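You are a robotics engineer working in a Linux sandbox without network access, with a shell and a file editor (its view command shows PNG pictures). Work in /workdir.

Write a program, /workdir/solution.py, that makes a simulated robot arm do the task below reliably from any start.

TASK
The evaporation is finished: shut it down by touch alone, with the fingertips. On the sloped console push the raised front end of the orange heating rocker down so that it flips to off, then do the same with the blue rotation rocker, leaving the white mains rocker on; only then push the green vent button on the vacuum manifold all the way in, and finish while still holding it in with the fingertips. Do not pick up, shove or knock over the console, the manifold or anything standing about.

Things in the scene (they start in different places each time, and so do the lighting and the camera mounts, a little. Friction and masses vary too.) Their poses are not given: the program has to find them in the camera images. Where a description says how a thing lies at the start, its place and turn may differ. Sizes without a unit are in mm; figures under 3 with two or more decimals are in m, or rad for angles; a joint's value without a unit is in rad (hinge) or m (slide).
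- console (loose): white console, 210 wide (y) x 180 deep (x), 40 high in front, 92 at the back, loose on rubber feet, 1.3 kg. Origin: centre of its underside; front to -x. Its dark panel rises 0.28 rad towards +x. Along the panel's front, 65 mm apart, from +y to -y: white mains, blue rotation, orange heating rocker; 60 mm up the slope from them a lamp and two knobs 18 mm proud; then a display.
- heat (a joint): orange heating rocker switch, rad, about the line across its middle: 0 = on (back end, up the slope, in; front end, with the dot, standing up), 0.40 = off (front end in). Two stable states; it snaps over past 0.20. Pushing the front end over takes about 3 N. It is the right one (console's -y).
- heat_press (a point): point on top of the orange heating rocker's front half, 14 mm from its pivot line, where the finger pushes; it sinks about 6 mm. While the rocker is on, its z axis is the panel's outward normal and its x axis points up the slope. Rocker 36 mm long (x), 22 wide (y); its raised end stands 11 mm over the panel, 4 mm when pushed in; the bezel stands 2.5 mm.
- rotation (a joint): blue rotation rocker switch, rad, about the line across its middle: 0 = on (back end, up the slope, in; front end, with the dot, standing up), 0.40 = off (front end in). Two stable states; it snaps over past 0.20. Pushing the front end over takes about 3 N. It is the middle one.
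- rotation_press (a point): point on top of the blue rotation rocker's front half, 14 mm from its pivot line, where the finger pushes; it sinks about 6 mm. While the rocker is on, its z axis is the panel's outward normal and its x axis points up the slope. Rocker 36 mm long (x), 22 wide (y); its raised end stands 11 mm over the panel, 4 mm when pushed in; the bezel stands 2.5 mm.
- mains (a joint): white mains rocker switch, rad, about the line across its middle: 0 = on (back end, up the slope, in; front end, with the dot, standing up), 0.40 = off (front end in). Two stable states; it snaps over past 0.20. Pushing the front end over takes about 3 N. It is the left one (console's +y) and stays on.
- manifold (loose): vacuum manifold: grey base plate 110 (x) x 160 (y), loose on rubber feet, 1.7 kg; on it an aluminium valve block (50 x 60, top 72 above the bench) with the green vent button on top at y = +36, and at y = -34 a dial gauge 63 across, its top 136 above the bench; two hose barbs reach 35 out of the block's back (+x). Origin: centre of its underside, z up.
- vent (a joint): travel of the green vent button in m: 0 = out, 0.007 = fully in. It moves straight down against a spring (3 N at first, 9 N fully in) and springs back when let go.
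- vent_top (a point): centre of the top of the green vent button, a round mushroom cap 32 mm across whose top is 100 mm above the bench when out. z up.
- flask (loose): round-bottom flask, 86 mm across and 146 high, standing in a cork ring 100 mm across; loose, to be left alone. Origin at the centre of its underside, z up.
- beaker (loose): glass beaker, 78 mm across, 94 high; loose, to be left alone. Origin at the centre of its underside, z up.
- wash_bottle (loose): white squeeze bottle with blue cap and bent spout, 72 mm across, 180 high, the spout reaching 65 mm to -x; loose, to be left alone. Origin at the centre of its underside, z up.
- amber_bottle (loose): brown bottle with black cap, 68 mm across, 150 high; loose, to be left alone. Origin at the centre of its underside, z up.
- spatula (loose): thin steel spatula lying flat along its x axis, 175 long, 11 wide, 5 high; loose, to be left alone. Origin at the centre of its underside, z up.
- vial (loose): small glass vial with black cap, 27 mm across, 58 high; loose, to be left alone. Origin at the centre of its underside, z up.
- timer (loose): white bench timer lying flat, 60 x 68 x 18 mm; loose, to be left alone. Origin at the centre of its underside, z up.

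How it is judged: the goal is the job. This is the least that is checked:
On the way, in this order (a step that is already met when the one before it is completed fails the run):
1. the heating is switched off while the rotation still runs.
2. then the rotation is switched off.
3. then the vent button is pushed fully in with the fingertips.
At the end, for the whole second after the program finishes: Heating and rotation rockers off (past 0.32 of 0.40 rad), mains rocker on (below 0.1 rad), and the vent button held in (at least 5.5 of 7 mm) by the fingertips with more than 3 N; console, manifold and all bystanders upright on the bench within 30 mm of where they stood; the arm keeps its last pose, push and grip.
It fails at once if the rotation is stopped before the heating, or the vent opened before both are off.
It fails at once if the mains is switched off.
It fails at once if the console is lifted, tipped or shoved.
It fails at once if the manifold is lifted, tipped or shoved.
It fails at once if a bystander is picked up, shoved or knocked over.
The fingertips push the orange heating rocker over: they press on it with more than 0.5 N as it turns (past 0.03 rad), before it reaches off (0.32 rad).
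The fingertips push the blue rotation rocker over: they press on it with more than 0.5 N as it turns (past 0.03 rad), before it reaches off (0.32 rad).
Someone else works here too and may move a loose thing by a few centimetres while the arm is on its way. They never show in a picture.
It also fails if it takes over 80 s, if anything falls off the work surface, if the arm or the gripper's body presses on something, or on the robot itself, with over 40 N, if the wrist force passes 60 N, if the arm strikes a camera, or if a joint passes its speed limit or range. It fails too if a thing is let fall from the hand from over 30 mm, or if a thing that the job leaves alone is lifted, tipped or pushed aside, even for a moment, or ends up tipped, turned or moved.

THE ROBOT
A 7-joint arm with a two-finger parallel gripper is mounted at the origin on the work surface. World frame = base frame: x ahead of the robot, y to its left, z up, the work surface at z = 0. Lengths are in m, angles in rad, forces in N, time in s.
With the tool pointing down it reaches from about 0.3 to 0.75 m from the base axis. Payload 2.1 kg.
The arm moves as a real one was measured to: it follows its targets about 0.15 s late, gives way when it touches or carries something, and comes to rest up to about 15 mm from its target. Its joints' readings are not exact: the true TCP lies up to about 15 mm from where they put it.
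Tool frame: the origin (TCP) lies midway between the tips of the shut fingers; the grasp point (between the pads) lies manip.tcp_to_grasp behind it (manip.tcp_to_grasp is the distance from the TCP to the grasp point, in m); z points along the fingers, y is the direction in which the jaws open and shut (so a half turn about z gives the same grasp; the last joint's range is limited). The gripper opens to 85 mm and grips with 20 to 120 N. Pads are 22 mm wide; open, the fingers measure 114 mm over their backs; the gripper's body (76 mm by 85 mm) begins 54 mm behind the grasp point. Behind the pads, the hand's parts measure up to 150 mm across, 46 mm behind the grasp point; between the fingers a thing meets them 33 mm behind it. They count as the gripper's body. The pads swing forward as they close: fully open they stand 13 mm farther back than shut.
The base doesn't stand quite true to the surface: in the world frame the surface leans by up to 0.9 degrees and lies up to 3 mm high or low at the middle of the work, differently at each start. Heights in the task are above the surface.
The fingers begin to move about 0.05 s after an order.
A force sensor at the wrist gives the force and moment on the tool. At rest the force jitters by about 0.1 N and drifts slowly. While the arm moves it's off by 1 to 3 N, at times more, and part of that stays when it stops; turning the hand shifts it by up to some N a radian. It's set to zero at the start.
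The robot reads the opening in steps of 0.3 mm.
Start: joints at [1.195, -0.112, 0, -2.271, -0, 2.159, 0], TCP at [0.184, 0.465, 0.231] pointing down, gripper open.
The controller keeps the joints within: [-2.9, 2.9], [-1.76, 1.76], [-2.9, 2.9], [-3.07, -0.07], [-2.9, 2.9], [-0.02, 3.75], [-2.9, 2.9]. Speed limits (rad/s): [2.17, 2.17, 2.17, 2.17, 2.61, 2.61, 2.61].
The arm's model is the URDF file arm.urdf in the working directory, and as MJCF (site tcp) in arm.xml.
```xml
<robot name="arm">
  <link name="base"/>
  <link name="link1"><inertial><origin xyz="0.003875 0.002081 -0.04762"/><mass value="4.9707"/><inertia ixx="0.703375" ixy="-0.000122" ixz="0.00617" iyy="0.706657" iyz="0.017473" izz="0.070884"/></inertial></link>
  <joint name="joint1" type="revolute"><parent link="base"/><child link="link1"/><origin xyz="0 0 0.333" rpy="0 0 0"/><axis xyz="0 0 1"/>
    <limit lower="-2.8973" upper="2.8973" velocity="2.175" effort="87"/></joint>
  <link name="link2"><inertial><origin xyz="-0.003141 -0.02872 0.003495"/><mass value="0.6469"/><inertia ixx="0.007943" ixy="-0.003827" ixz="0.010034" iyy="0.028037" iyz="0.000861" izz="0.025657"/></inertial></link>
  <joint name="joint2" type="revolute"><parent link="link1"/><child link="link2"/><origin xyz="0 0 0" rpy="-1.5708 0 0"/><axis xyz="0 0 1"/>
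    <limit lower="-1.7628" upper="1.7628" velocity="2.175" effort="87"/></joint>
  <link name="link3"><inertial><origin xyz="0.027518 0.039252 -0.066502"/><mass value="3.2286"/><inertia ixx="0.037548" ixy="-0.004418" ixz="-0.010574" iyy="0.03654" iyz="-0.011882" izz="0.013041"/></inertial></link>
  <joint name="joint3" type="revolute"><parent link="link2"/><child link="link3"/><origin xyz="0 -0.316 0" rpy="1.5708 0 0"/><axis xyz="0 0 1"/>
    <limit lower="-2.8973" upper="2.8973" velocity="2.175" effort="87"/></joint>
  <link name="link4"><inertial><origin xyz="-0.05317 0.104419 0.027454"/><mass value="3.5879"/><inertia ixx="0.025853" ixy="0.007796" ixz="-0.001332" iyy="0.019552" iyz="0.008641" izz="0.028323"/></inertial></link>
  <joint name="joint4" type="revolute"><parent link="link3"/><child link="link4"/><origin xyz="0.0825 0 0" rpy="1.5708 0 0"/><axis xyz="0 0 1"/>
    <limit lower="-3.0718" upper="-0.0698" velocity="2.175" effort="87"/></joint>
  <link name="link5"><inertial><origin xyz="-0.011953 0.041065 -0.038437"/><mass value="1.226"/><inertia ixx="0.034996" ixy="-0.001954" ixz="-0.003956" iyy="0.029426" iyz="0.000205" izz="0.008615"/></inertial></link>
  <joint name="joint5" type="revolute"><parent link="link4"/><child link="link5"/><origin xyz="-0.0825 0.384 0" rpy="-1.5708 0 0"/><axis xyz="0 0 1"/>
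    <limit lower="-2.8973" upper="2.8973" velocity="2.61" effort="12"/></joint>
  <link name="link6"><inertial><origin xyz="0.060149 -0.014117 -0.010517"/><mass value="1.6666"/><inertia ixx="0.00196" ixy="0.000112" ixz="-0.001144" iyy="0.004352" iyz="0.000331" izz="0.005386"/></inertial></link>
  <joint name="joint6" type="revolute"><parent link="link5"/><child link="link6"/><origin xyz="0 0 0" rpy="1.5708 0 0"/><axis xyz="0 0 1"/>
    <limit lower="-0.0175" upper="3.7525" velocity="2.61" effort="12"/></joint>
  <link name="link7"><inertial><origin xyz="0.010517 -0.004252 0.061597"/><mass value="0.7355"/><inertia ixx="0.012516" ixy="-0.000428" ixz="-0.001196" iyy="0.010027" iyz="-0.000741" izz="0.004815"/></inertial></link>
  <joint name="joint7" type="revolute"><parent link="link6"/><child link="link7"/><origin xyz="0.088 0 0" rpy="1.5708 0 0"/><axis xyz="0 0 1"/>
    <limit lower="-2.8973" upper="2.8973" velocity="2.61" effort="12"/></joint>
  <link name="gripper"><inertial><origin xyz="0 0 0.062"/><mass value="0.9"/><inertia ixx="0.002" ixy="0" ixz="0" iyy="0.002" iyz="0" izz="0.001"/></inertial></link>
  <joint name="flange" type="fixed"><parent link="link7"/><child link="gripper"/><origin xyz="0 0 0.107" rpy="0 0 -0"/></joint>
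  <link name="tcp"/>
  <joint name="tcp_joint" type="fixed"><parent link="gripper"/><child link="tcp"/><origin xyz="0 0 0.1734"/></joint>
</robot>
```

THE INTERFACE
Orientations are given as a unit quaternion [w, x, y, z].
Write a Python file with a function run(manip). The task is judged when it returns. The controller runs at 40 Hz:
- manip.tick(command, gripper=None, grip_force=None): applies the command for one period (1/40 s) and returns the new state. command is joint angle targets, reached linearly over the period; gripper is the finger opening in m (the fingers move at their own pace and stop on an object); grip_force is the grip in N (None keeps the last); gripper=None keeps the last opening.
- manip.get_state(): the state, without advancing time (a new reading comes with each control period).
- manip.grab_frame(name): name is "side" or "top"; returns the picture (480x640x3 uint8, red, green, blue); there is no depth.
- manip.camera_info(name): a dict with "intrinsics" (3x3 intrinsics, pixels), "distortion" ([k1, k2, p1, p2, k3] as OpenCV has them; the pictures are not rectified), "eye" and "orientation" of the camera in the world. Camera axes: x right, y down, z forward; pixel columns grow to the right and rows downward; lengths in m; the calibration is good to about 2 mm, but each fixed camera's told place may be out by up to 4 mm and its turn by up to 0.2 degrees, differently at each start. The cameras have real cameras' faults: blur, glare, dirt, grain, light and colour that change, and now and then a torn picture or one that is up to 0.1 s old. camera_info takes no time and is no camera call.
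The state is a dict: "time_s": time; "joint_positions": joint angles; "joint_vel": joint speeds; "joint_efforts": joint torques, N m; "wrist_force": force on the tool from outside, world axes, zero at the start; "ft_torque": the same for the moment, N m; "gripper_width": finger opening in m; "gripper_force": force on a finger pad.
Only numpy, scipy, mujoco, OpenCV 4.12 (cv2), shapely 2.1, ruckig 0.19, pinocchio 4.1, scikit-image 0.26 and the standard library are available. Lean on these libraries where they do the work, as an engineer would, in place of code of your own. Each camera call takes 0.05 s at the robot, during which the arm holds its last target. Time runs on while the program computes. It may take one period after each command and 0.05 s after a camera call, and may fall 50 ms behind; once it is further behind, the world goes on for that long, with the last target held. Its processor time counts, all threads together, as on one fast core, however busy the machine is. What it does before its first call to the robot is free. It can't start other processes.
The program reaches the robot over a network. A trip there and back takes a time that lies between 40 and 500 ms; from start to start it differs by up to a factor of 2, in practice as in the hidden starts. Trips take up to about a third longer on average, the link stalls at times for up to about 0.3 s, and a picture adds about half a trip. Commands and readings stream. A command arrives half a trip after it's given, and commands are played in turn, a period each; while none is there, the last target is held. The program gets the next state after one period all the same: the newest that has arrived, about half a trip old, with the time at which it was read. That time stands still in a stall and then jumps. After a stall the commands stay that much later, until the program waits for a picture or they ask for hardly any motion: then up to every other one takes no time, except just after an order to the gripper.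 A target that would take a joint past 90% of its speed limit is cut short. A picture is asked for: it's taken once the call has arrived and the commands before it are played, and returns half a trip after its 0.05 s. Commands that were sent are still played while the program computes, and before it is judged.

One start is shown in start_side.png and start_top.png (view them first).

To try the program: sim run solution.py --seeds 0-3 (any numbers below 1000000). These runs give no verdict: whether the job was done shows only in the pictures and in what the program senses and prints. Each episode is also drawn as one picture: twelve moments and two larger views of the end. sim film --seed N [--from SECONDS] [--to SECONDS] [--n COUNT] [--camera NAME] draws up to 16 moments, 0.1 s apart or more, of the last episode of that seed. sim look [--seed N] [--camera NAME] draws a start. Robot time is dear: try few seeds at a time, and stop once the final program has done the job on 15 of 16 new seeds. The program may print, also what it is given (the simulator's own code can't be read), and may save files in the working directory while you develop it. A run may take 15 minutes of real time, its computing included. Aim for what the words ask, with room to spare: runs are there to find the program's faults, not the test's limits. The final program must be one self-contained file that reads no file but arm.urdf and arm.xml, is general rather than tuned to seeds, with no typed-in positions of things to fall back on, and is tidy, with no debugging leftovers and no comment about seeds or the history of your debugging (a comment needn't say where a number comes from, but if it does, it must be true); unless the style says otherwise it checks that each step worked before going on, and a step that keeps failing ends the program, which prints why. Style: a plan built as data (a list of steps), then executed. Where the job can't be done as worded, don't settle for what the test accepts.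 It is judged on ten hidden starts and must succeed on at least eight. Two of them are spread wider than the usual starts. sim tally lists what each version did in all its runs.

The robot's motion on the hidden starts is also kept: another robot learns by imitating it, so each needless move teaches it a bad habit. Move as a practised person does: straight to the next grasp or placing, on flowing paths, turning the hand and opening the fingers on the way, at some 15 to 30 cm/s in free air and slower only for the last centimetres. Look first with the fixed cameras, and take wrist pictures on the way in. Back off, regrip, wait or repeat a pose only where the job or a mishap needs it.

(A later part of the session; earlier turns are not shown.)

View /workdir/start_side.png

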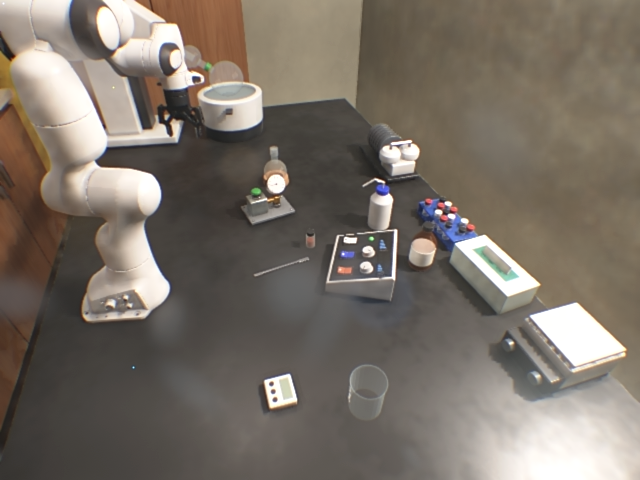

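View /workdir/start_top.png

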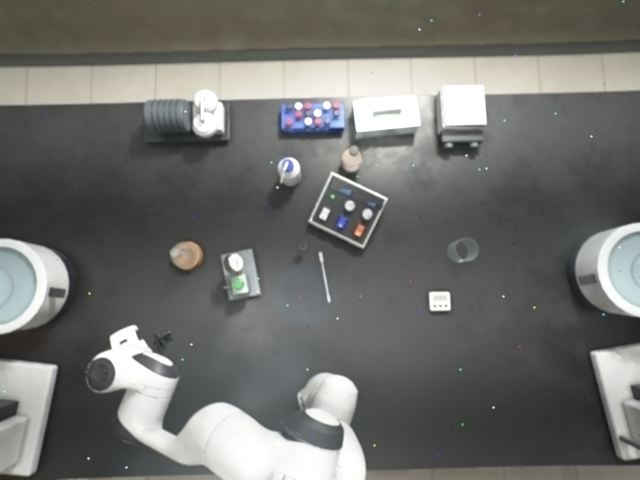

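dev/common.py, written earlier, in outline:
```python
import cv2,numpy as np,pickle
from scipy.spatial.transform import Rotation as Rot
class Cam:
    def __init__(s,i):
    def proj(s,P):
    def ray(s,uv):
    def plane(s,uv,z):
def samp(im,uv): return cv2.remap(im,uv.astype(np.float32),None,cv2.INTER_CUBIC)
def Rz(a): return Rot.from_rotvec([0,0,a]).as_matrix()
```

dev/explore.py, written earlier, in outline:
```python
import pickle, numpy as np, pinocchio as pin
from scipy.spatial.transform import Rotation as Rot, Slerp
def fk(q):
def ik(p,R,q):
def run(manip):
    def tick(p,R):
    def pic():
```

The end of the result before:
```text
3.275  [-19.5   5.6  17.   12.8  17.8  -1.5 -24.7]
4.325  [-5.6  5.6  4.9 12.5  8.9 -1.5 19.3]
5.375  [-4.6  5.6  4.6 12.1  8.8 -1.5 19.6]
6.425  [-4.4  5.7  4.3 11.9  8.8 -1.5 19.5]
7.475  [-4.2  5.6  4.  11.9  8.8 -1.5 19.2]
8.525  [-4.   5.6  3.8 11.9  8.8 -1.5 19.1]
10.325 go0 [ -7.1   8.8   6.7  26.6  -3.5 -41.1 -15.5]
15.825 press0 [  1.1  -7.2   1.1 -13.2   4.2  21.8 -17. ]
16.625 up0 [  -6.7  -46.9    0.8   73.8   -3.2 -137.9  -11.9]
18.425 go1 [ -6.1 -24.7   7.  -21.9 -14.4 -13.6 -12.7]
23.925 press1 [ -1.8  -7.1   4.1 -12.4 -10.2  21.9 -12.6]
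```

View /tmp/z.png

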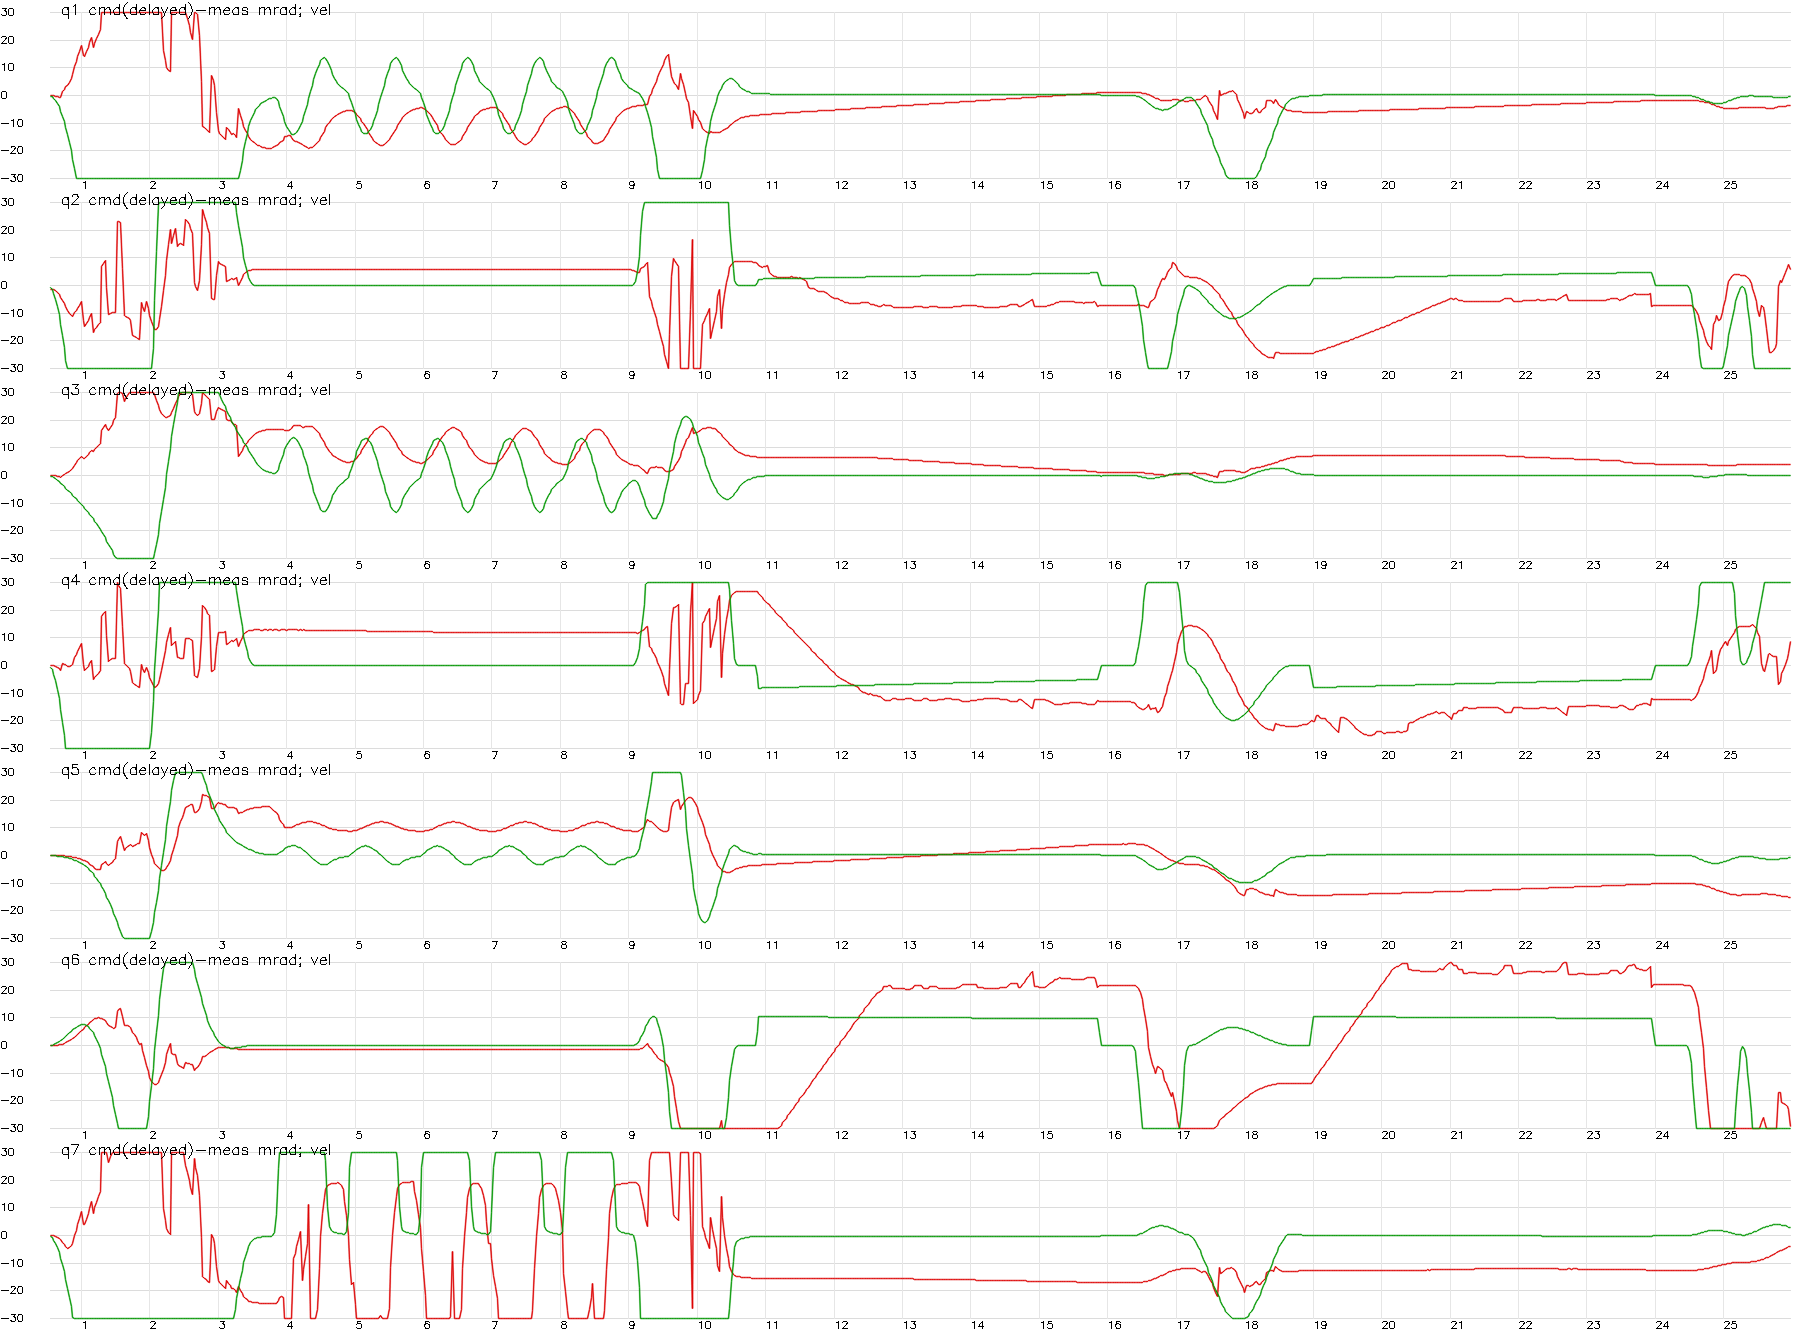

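```bash
cd /workdir; cat > dev/v3.py <<'E'
import os;os.chdir('/workdir')
from common import *;from explore import *
L=pickle.load(open('data/ex0.pkl','rb'))
Q=np.array([l[1] for l in L['log']]);A=np.array([l[2]['joint_positions'] for l in L['log']]);E=np.array([l[2]['joint_efforts'] for l in L['log']]);V=np.array([l[2]['joint_vel'] for l in L['log']])
i=np.arange(len(Q))/40
G=np.array([pin.computeGeneralizedGravity(M,Dt,q).copy() for q in A])
d=18;P=[]
for k in range(len(Q)):
    J=pin.computeFrameJacobian(M,Dt,A[k],F,pin.LOCAL_WORLD_ALIGNED)
    K=J.T@np.diag([750,750,750,15,15,15])@J+np.diag([40,30,50,25,35,25,10]);P.append(K@(Q[max(0,k-d)]-A[k]))
P=np.array(P)
plot([(f'q{j+1} eff-g; K e; vel',[(i,(E-G)[:,j].clip(-4,4)),(i,P[:,j].clip(-4,4)),(i,(V[:,j]*30).clip(-1,1))]) for j in range(7)],'/tmp/z.png')
E
python dev/v3.py
```

View /tmp/z.png

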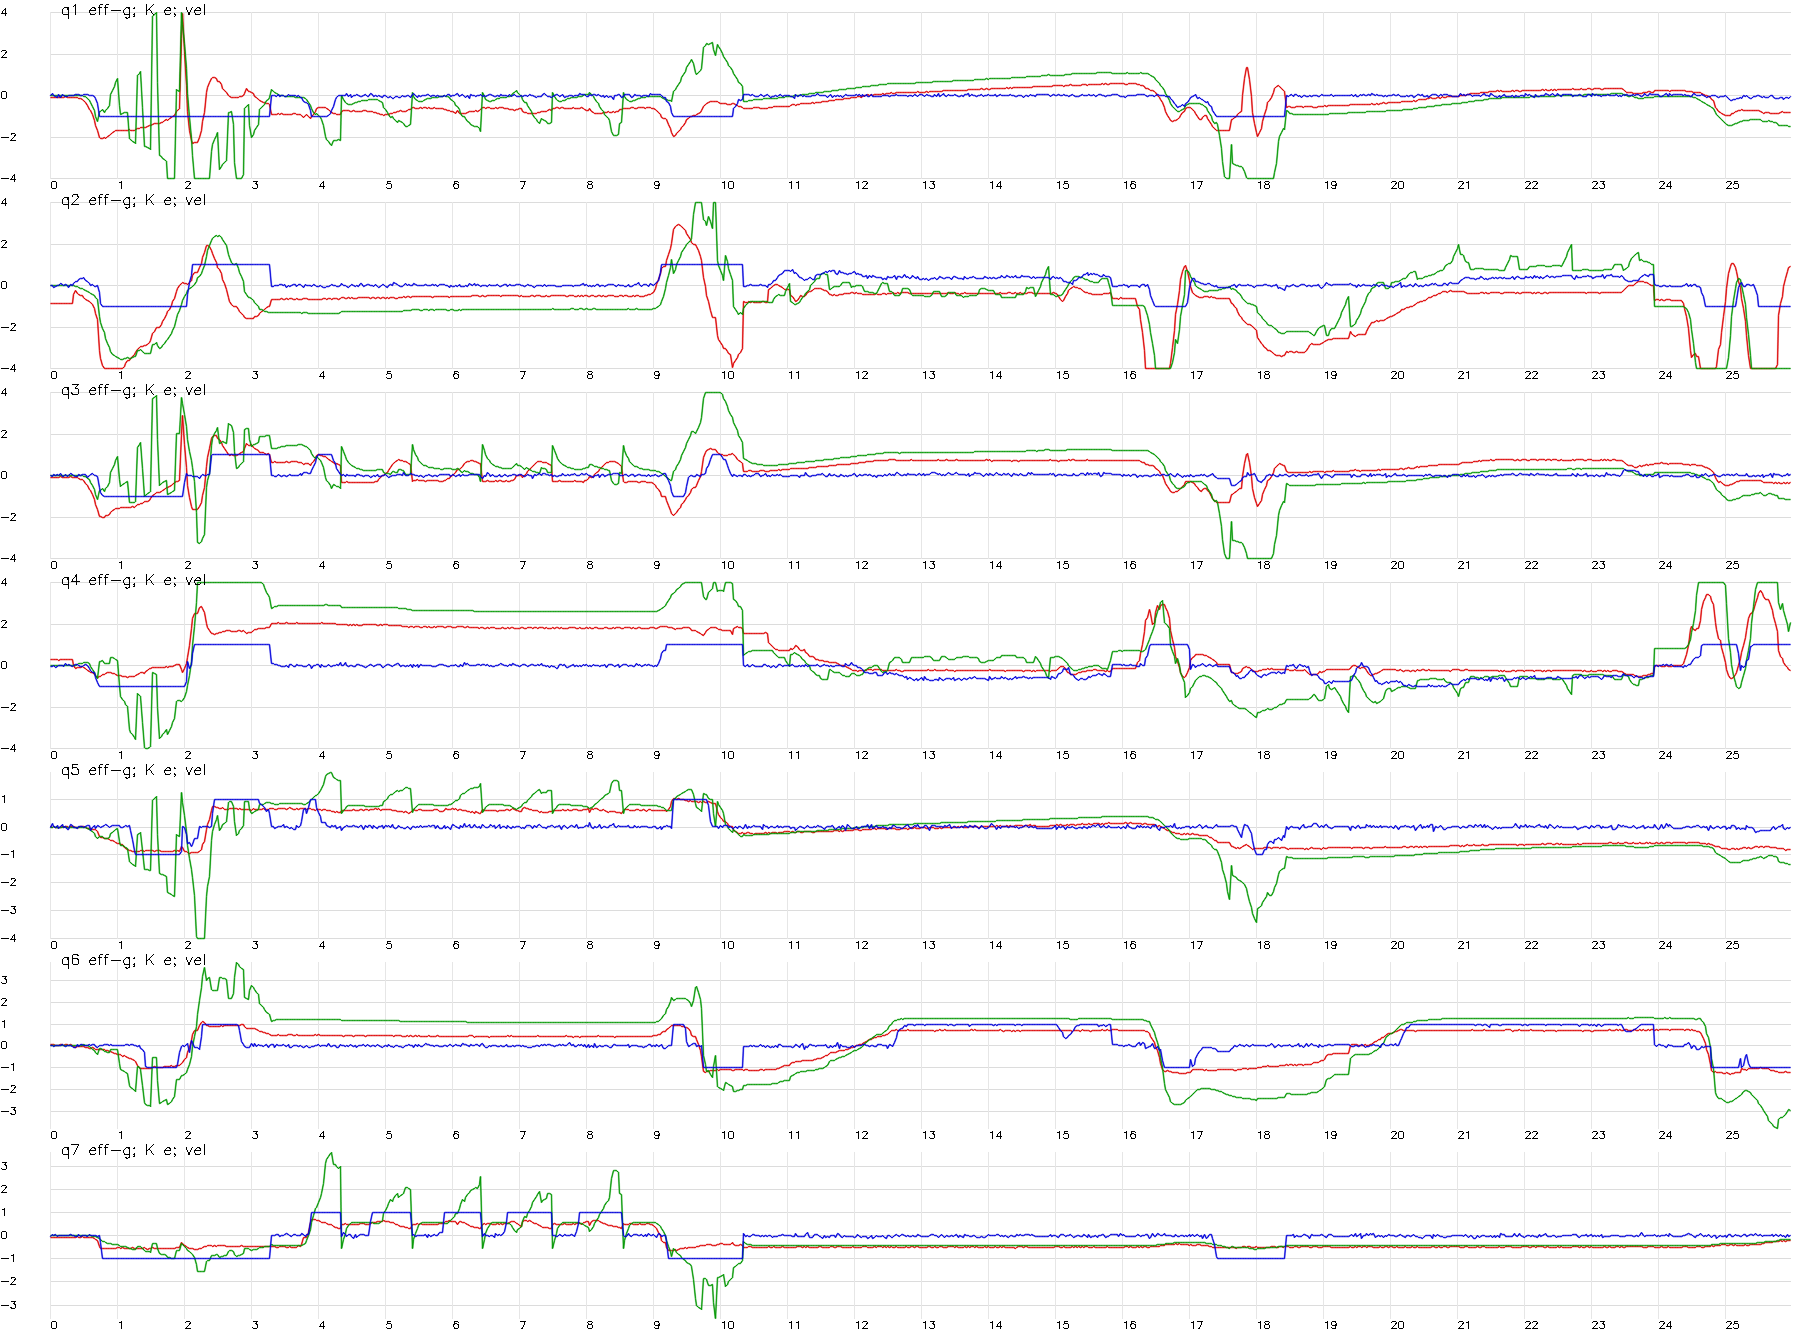

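```bash
cd /workdir; cat > dev/v4.py <<'E'
import os;os.chdir('/workdir')
from common import *;from explore import *
np.set_printoptions(precision=3,suppress=True,linewidth=150)
L=pickle.load(open('data/ex0.pkl','rb'))
Q=np.array([l[1] for l in L['log']]);A=np.array([l[2]['joint_positions'] for l in L['log']]);E=np.array([l[2]['joint_efforts'] for l in L['log']]);T=np.array([l[2]['time_s'] for l in L['log']])
X=[];Y=[]
for k in range(len(Q)-8):
    if T[k+1]-T[k]>.6:
        q=A[k+1];e=Q[k]-q;J=pin.computeFrameJacobian(M,Dt,q,F,pin.LOCAL_WORLD_ALIGNED);Jf=pin.computeFrameJacobian(M,Dt,q,M.getFrameId('gripper'),pin.LOCAL_WORLD_ALIGNED)
        if abs(e).max()>.06:continue
        y=E[k+1:k+4].mean(0)-pin.computeGeneralizedGravity(M,Dt,q)
        X.append(np.c_[J[:3].T@J[:3]@e,Jf[:3].T@Jf[:3]@e,J[3:].T@J[3:]@e,np.diag(e),Jf[2],np.eye(7)]);Y.append(y)
X=np.vstack(X);Y=np.concatenate(Y)
for cols in([0,2,3,4,5,6,7,8,9,10],[1,2,3,4,5,6,7,8,9,10],list(range(11)),list(range(18))):
    w=np.linalg.lstsq(X[:,cols],Y)[0];print(w,(X[:,cols]@w-Y).reshape(-1,7).std(0))
E
python dev/v4.py
```

```text
[235.965  11.461  75.079  62.699  16.092  45.451  34.697  18.148  13.878   1.001] [0.168 0.43  0.221 0.29  0.026 0.015 0.026]
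[698.027  14.911  59.217  32.24   27.784  28.868  35.618  25.279  10.023  -0.116] [0.136 0.058 0.085 0.029 0.01  0.022 0.01 ]
[ -0.518 698.666  14.914  59.194  32.205  27.802  28.871  35.627  25.294  10.02   -0.116] [0.136 0.058 0.085 0.029 0.01  0.022 0.01 ]
[ -0.554 747.149  14.113  33.016  28.402  50.206  25.645  36.452  25.899  11.237   0.097  -0.263   0.192  -0.191  -0.127   0.004  -0.047  -0.075] [0.047 0.015 0.055 0.01  0.007 0.013 0.012]
```

```bash
cd /workdir; cat > dev/v5.py <<'E'
import os;os.chdir('/workdir')
from common import *;from explore import fk
import shapely,itertools
L=pickle.load(open('data/ex0.pkl','rb'))
def prism(x,yz):return np.array([[s*x,y,z] for s in(1,-1) for y,z in yz])
def bar(x,a,b,r):
    t=np.arange(8)*np.pi/4;c=np.c_[np.cos(t),np.sin(t)]*r;return prism(x,np.r_[c+a,c+b])
def cyl(r,z0,z1):
    t=np.arange(24)*np.pi/12;return np.array([[r*np.cos(a),r*np.sin(a),z] for a in t for z in(z0,z1)])
half=[prism(11,[(0,0),(9,0),(13,-38),(0,-38)]),bar(13.5,(8,-45),(26,-51),6),bar(19,(8,-45),(13,-102),6),bar(7,(26,-51),(55,-88),6),bar(11,(55,-88),(31,-108),6)]
parts=half+[h*[1,-1,1] for h in half]+[np.r_[prism(30,[(42,-102),(-42,-102),(42,-115),(-42,-115),(18,-90),(-18,-90)]),cyl(37.5,-140,-141)],cyl(37.5,-140,-173)]
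occ=[cyl(44,-175,-230)]
Rh=Rz(np.pi/4*float(os.environ.get('H',1)))
occ.append(np.array([[x,y,z] for x,z in[(30,-180),(30,-215),(88,-190),(88,-205)] for y in(-30,30)])@Rh.T)
cam=Cam(L['info']['side']);I=[]
for n,im,s in L['pics'][2:]:
    if n!='side':continue
    p,R=fk(s['joint_positions']);u=cam.proj(p-R[:,2]*.09).round().astype(int);k=5;h=48
    z=cv2.resize((255*(im[u[1]-h:u[1]+h,u[0]-h:u[0]+h,::-1]/255)**.6).astype(np.uint8),None,fx=k,fy=k,interpolation=cv2.INTER_CUBIC)
    g=cv2.GaussianBlur(np.log(im.mean(2)+6).astype(np.float32),(0,0),.6)
    f=lambda P:shapely.MultiPoint(cam.proj(P*1e-3@R.T+p)).convex_hull
    S=shapely.union_all([f(P) for P in parts]).difference(f(occ[0]));S=max(shapely.get_parts(S),key=lambda a:a.area)
    e=S.exterior;d=np.arange(0,e.length,1.);xy=lambda d:shapely.get_coordinates(shapely.line_interpolate_point(e,d%e.length))
    c=xy(d);t=xy(d+1)-xy(d-1);nn=np.c_[t[:,1],-t[:,0]]*(1 if e.is_ccw else -1);nn/=np.linalg.norm(nn,axis=1)[:,None]
    ok=~shapely.contains_xy(f(occ[1]).buffer(3),c);c=c[ok];nn=nn[ok]
    G=np.array(list(itertools.product(np.arange(-6,6,.25),np.arange(-6,6,.25),np.arange(-.06,.061,.01))))
    t0=cam.proj(p);w=lambda c,G:c+G[:,None,:2]+G[:,None,2:]*((c-t0)[:,::-1]*[-1,1])
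    sc=np.tanh(2*(samp(g,w(c+nn*1.2,G))-samp(g,w(c-nn*1.2,G)))).mean(1);b=G[sc.argmax()][None];print(b.round(2),sc.max())
    for q in w(c,b)[0]:cv2.circle(z,((q-u+h+.5)*k).astype(int),1,(0,0,255),-1)
    cv2.polylines(z,[((shapely.get_coordinates(f(occ[1]))-u+h+.5)*k).astype(np.int32)],1,(0,255,0))
    I.append(z)
I.append(I[0]*0)
cv2.imwrite('/tmp/z.png',np.vstack([np.hstack(I[i:i+4]) for i in(0,4,8)]))
E
python dev/v5.py
```

View /tmp/z.png

```text
[[-2.25  1.    0.02]] 0.6829049
[[-3.    0.75  0.03]] 0.65449524
[[ 2.25 -1.25 -0.03]] 0.578602
[[-4.75 -1.25 -0.02]] 0.4416082
[[-3.    1.    0.03]] 0.47435918
[[-3.75  1.    0.03]] 0.7184089
[[-1.5  -0.25  0.03]] 0.46215713
[[-1.5   0.75  0.04]] 0.49238575
[[-0.5   0.25  0.01]] 0.49881804
[[-1.5   0.5   0.01]] 0.5133
[[-1.25 -0.5   0.04]] 0.42741323
```

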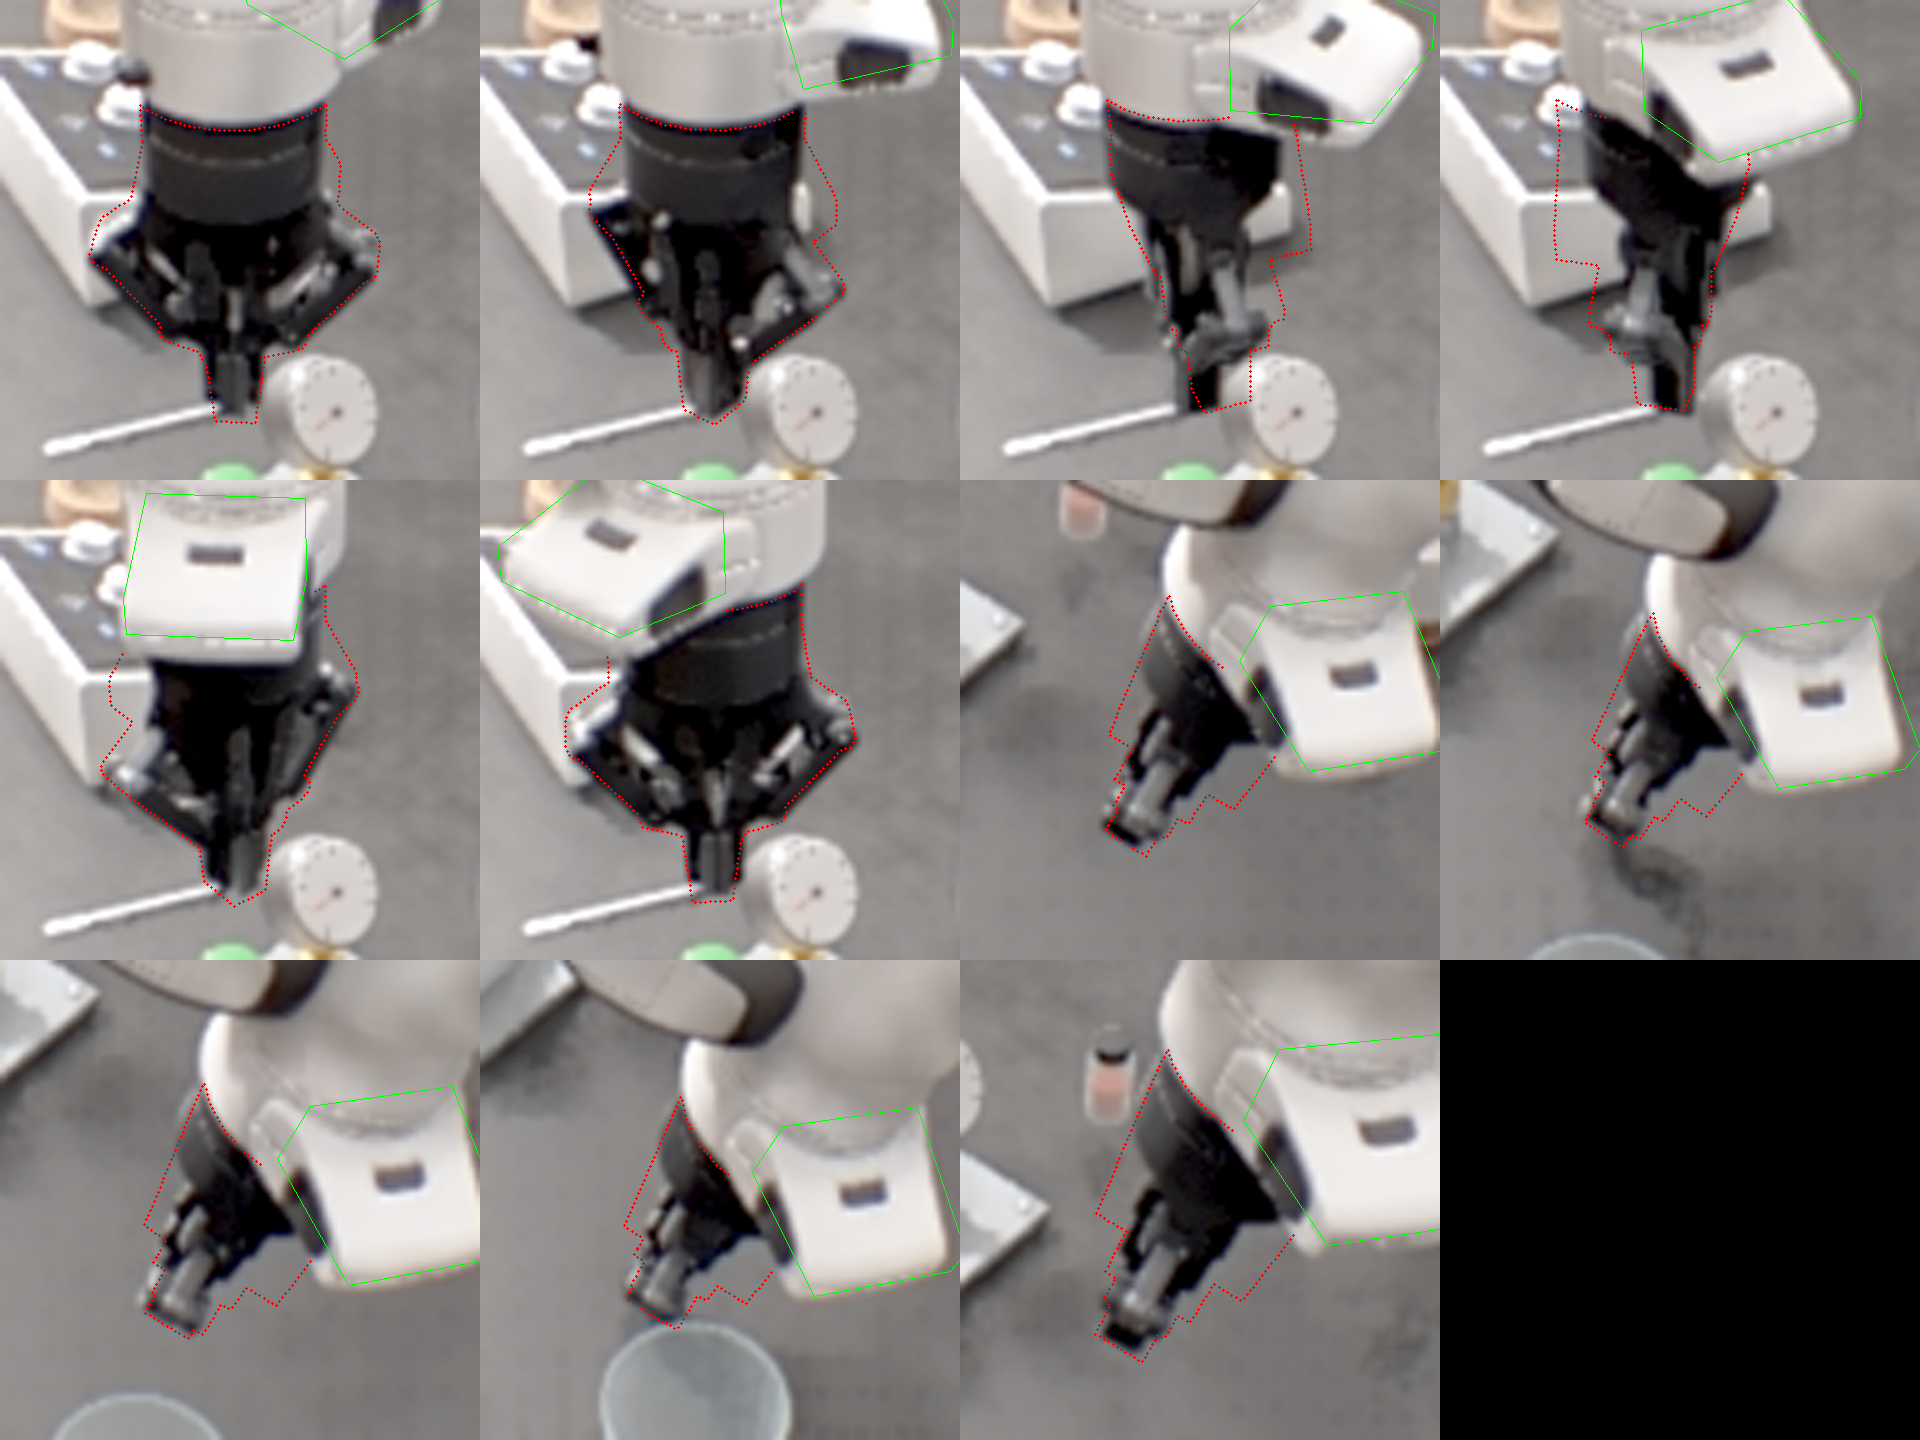

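```bash
cd /workdir; cat > dev/v6.py <<'E'
import os;os.chdir('/workdir')
from common import *;from explore import fk
import shapely,itertools
L=pickle.load(open('data/ex0.pkl','rb'))
def prism(x,yz):return np.array([[s*x,y,z] for s in(1,-1) for y,z in yz])
def bar(x,a,b,r):
    t=np.arange(8)*np.pi/4;c=np.c_[np.cos(t),np.sin(t)]*r;return prism(x,np.r_[c+a,c+b])
def cyl(r,z0,z1):
    t=np.arange(24)*np.pi/12;return np.array([[r*np.cos(a),r*np.sin(a),z] for a in t for z in(z0,z1)])
P=dict(px=10,py=8,py2=12,fx=13,fy=26,fz=51,fr=6,sx=17,cx=7,cy=55,cz=88,cr=6,dx=10,bx=16,by=38,bz=105,r=36.5,rz=135,oz=176,bx2=25,tz=0,
 a0=-3,a1=1,a2=.025,b0=-1.5,b1=.5,b2=.02)
def model(d):
    globals().update({k+'_':v for k,v in d.items()})
    half=[prism(px_,[(0,-tz_),(py_,-tz_),(py2_,-38),(0,-38)]),bar(fx_,(8,-45),(fy_,-fz_),fr_),bar(sx_,(8,-45),(13,-102),6),bar(cx_,(fy_,-fz_),(cy_,-cz_),cr_),bar(dx_,(cy_,-cz_),(31,-108),cr_)]
    return half+[h*[1,-1,1] for h in half]+[np.r_[prism(bx_,[(by_,-bz_),(-by_,-bz_)]),prism(bx2_,[(25,-135),(-25,-135)])],cyl(r_,-rz_,-180)],cyl(43,-oz_,-230)
hand=np.array([[x,y,z] for x,z in[(20,-172),(20,-215),(90,-178),(90,-205)] for y in(-32,32)])@Rz(np.pi/4).T
cam=Cam(L['info']['side']);V=[]
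for n,im,s in L['pics'][2:]:
    if n=='side':V.append((im,*fk(s['joint_positions']),cv2.GaussianBlur(np.log(im.mean(2)+6).astype(np.float32),(0,0),.5)))
def contour(parts,occ,p,R):
    f=lambda P:shapely.convex_hull(shapely.multipoints(cam.proj(P*1e-3@R.T+p)))
    S=shapely.union_all([f(P) for P in parts]).difference(f(occ));S=max(shapely.get_parts(S),key=lambda a:a.area)
    e=S.exterior;d=np.arange(0,e.length,1.);xy=lambda d:shapely.get_coordinates(shapely.line_interpolate_point(e,d%e.length))
    c=xy(d);t=xy(d+1)-xy(d-1);nn=np.c_[t[:,1],-t[:,0]]*(1 if e.is_ccw else -1);nn/=np.linalg.norm(nn,axis=1)[:,None]
    ok=~shapely.contains_xy(f(hand).buffer(3),c);return c[ok],nn[ok]
w=lambda c,G,t0:c+G[:,None,:2]+G[:,None,2:]*((c-t0)[:,::-1]*[-1,1])
def sc(g,c,nn,G,t0):return np.tanh(2*(samp(g,w(c+nn*1.2,G,t0))-samp(g,w(c-nn*1.2,G,t0)))).mean(1)
def total(d):
    m=model(d)
    return np.mean([sc(g,*contour(*m,p,R),np.array([[d[('a' if i<6 else 'b')+str(k)] for k in range(3)]]),cam.proj(p))[0] for i,(im,p,R,g) in enumerate(V)])
best=total(P)
for step in(2,2,2,1,1,1,.5,.5):
    for k in P:
        if k=='tz':continue
        for sg in(1,-1):
            d=dict(P);d[k]+=sg*step*({'0':.3,'1':.3,'2':.003}[k[1]] if k in('a0','a1','a2','b0','b1','b2') else 1);v=total(d)
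            if v>best+2e-4:best=v;P=d
print(best,P);I=[]
for im,p,R,g in V:
    u=cam.proj(p-R[:,2]*.09).round().astype(int);k=5;h=48
    z=cv2.resize((255*(im[u[1]-h:u[1]+h,u[0]-h:u[0]+h,::-1]/255)**.6).astype(np.uint8),None,fx=k,fy=k,interpolation=cv2.INTER_CUBIC)
    c,nn=contour(*model(P),p,R)
    G=np.array(list(itertools.product(np.arange(-6,6,.25),np.arange(-6,6,.25),np.arange(-.06,.061,.01))))
    s=sc(g,c,nn,G,cam.proj(p));b=G[s.argmax()][None];print(b.round(2),s.max())
    for q in w(c,b,cam.proj(p))[0]:cv2.circle(z,((q-u+h+.5)*k).astype(int),1,(0,0,255),-1)
    I.append(z)
I.append(I[0]*0)
cv2.imwrite('/tmp/z.png',np.vstack([np.hstack(I[i:i+4]) for i in(0,4,8)]))
E
python dev/v6.py
```

View /tmp/z.png

```text
0.8393408 {'px': 8.5, 'py': 6, 'py2': 15.5, 'fx': 10.0, 'fy': 31, 'fz': 53, 'fr': 6, 'sx': 14, 'cx': 10, 'cy': 55, 'cz': 79.5, 'cr': 2, 'dx': 11, 'bx': 16, 'by': 31, 'bz': 100, 'r': 34.0, 'rz': 126, 'oz': 175.5, 'bx2': 19, 'tz': 0, 'a0': -3, 'a1': 1, 'a2': 0.031, 'b0': -2.85, 'b1': -0.09999999999999998, 'b2': 0.024500000000000004}
[[-3.    1.25  0.03]] 0.9267618
[[-3.    0.5   0.03]] 0.85950977
[[-2.    0.75  0.  ]] 0.8306778
[[-3.25  0.75  0.04]] 0.81819606
[[-4.    0.25  0.05]] 0.7913065
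[[-2.75  1.5   0.03]] 0.90190053
[[-3.   -0.25  0.02]] 0.8316603
[[-3.25  0.    0.04]] 0.80860174
[[-2.5  -0.25  0.02]] 0.87930346
[[-2.75 -0.25  0.01]] 0.90643203
[[-2.25 -0.25  0.02]] 0.87261885
```

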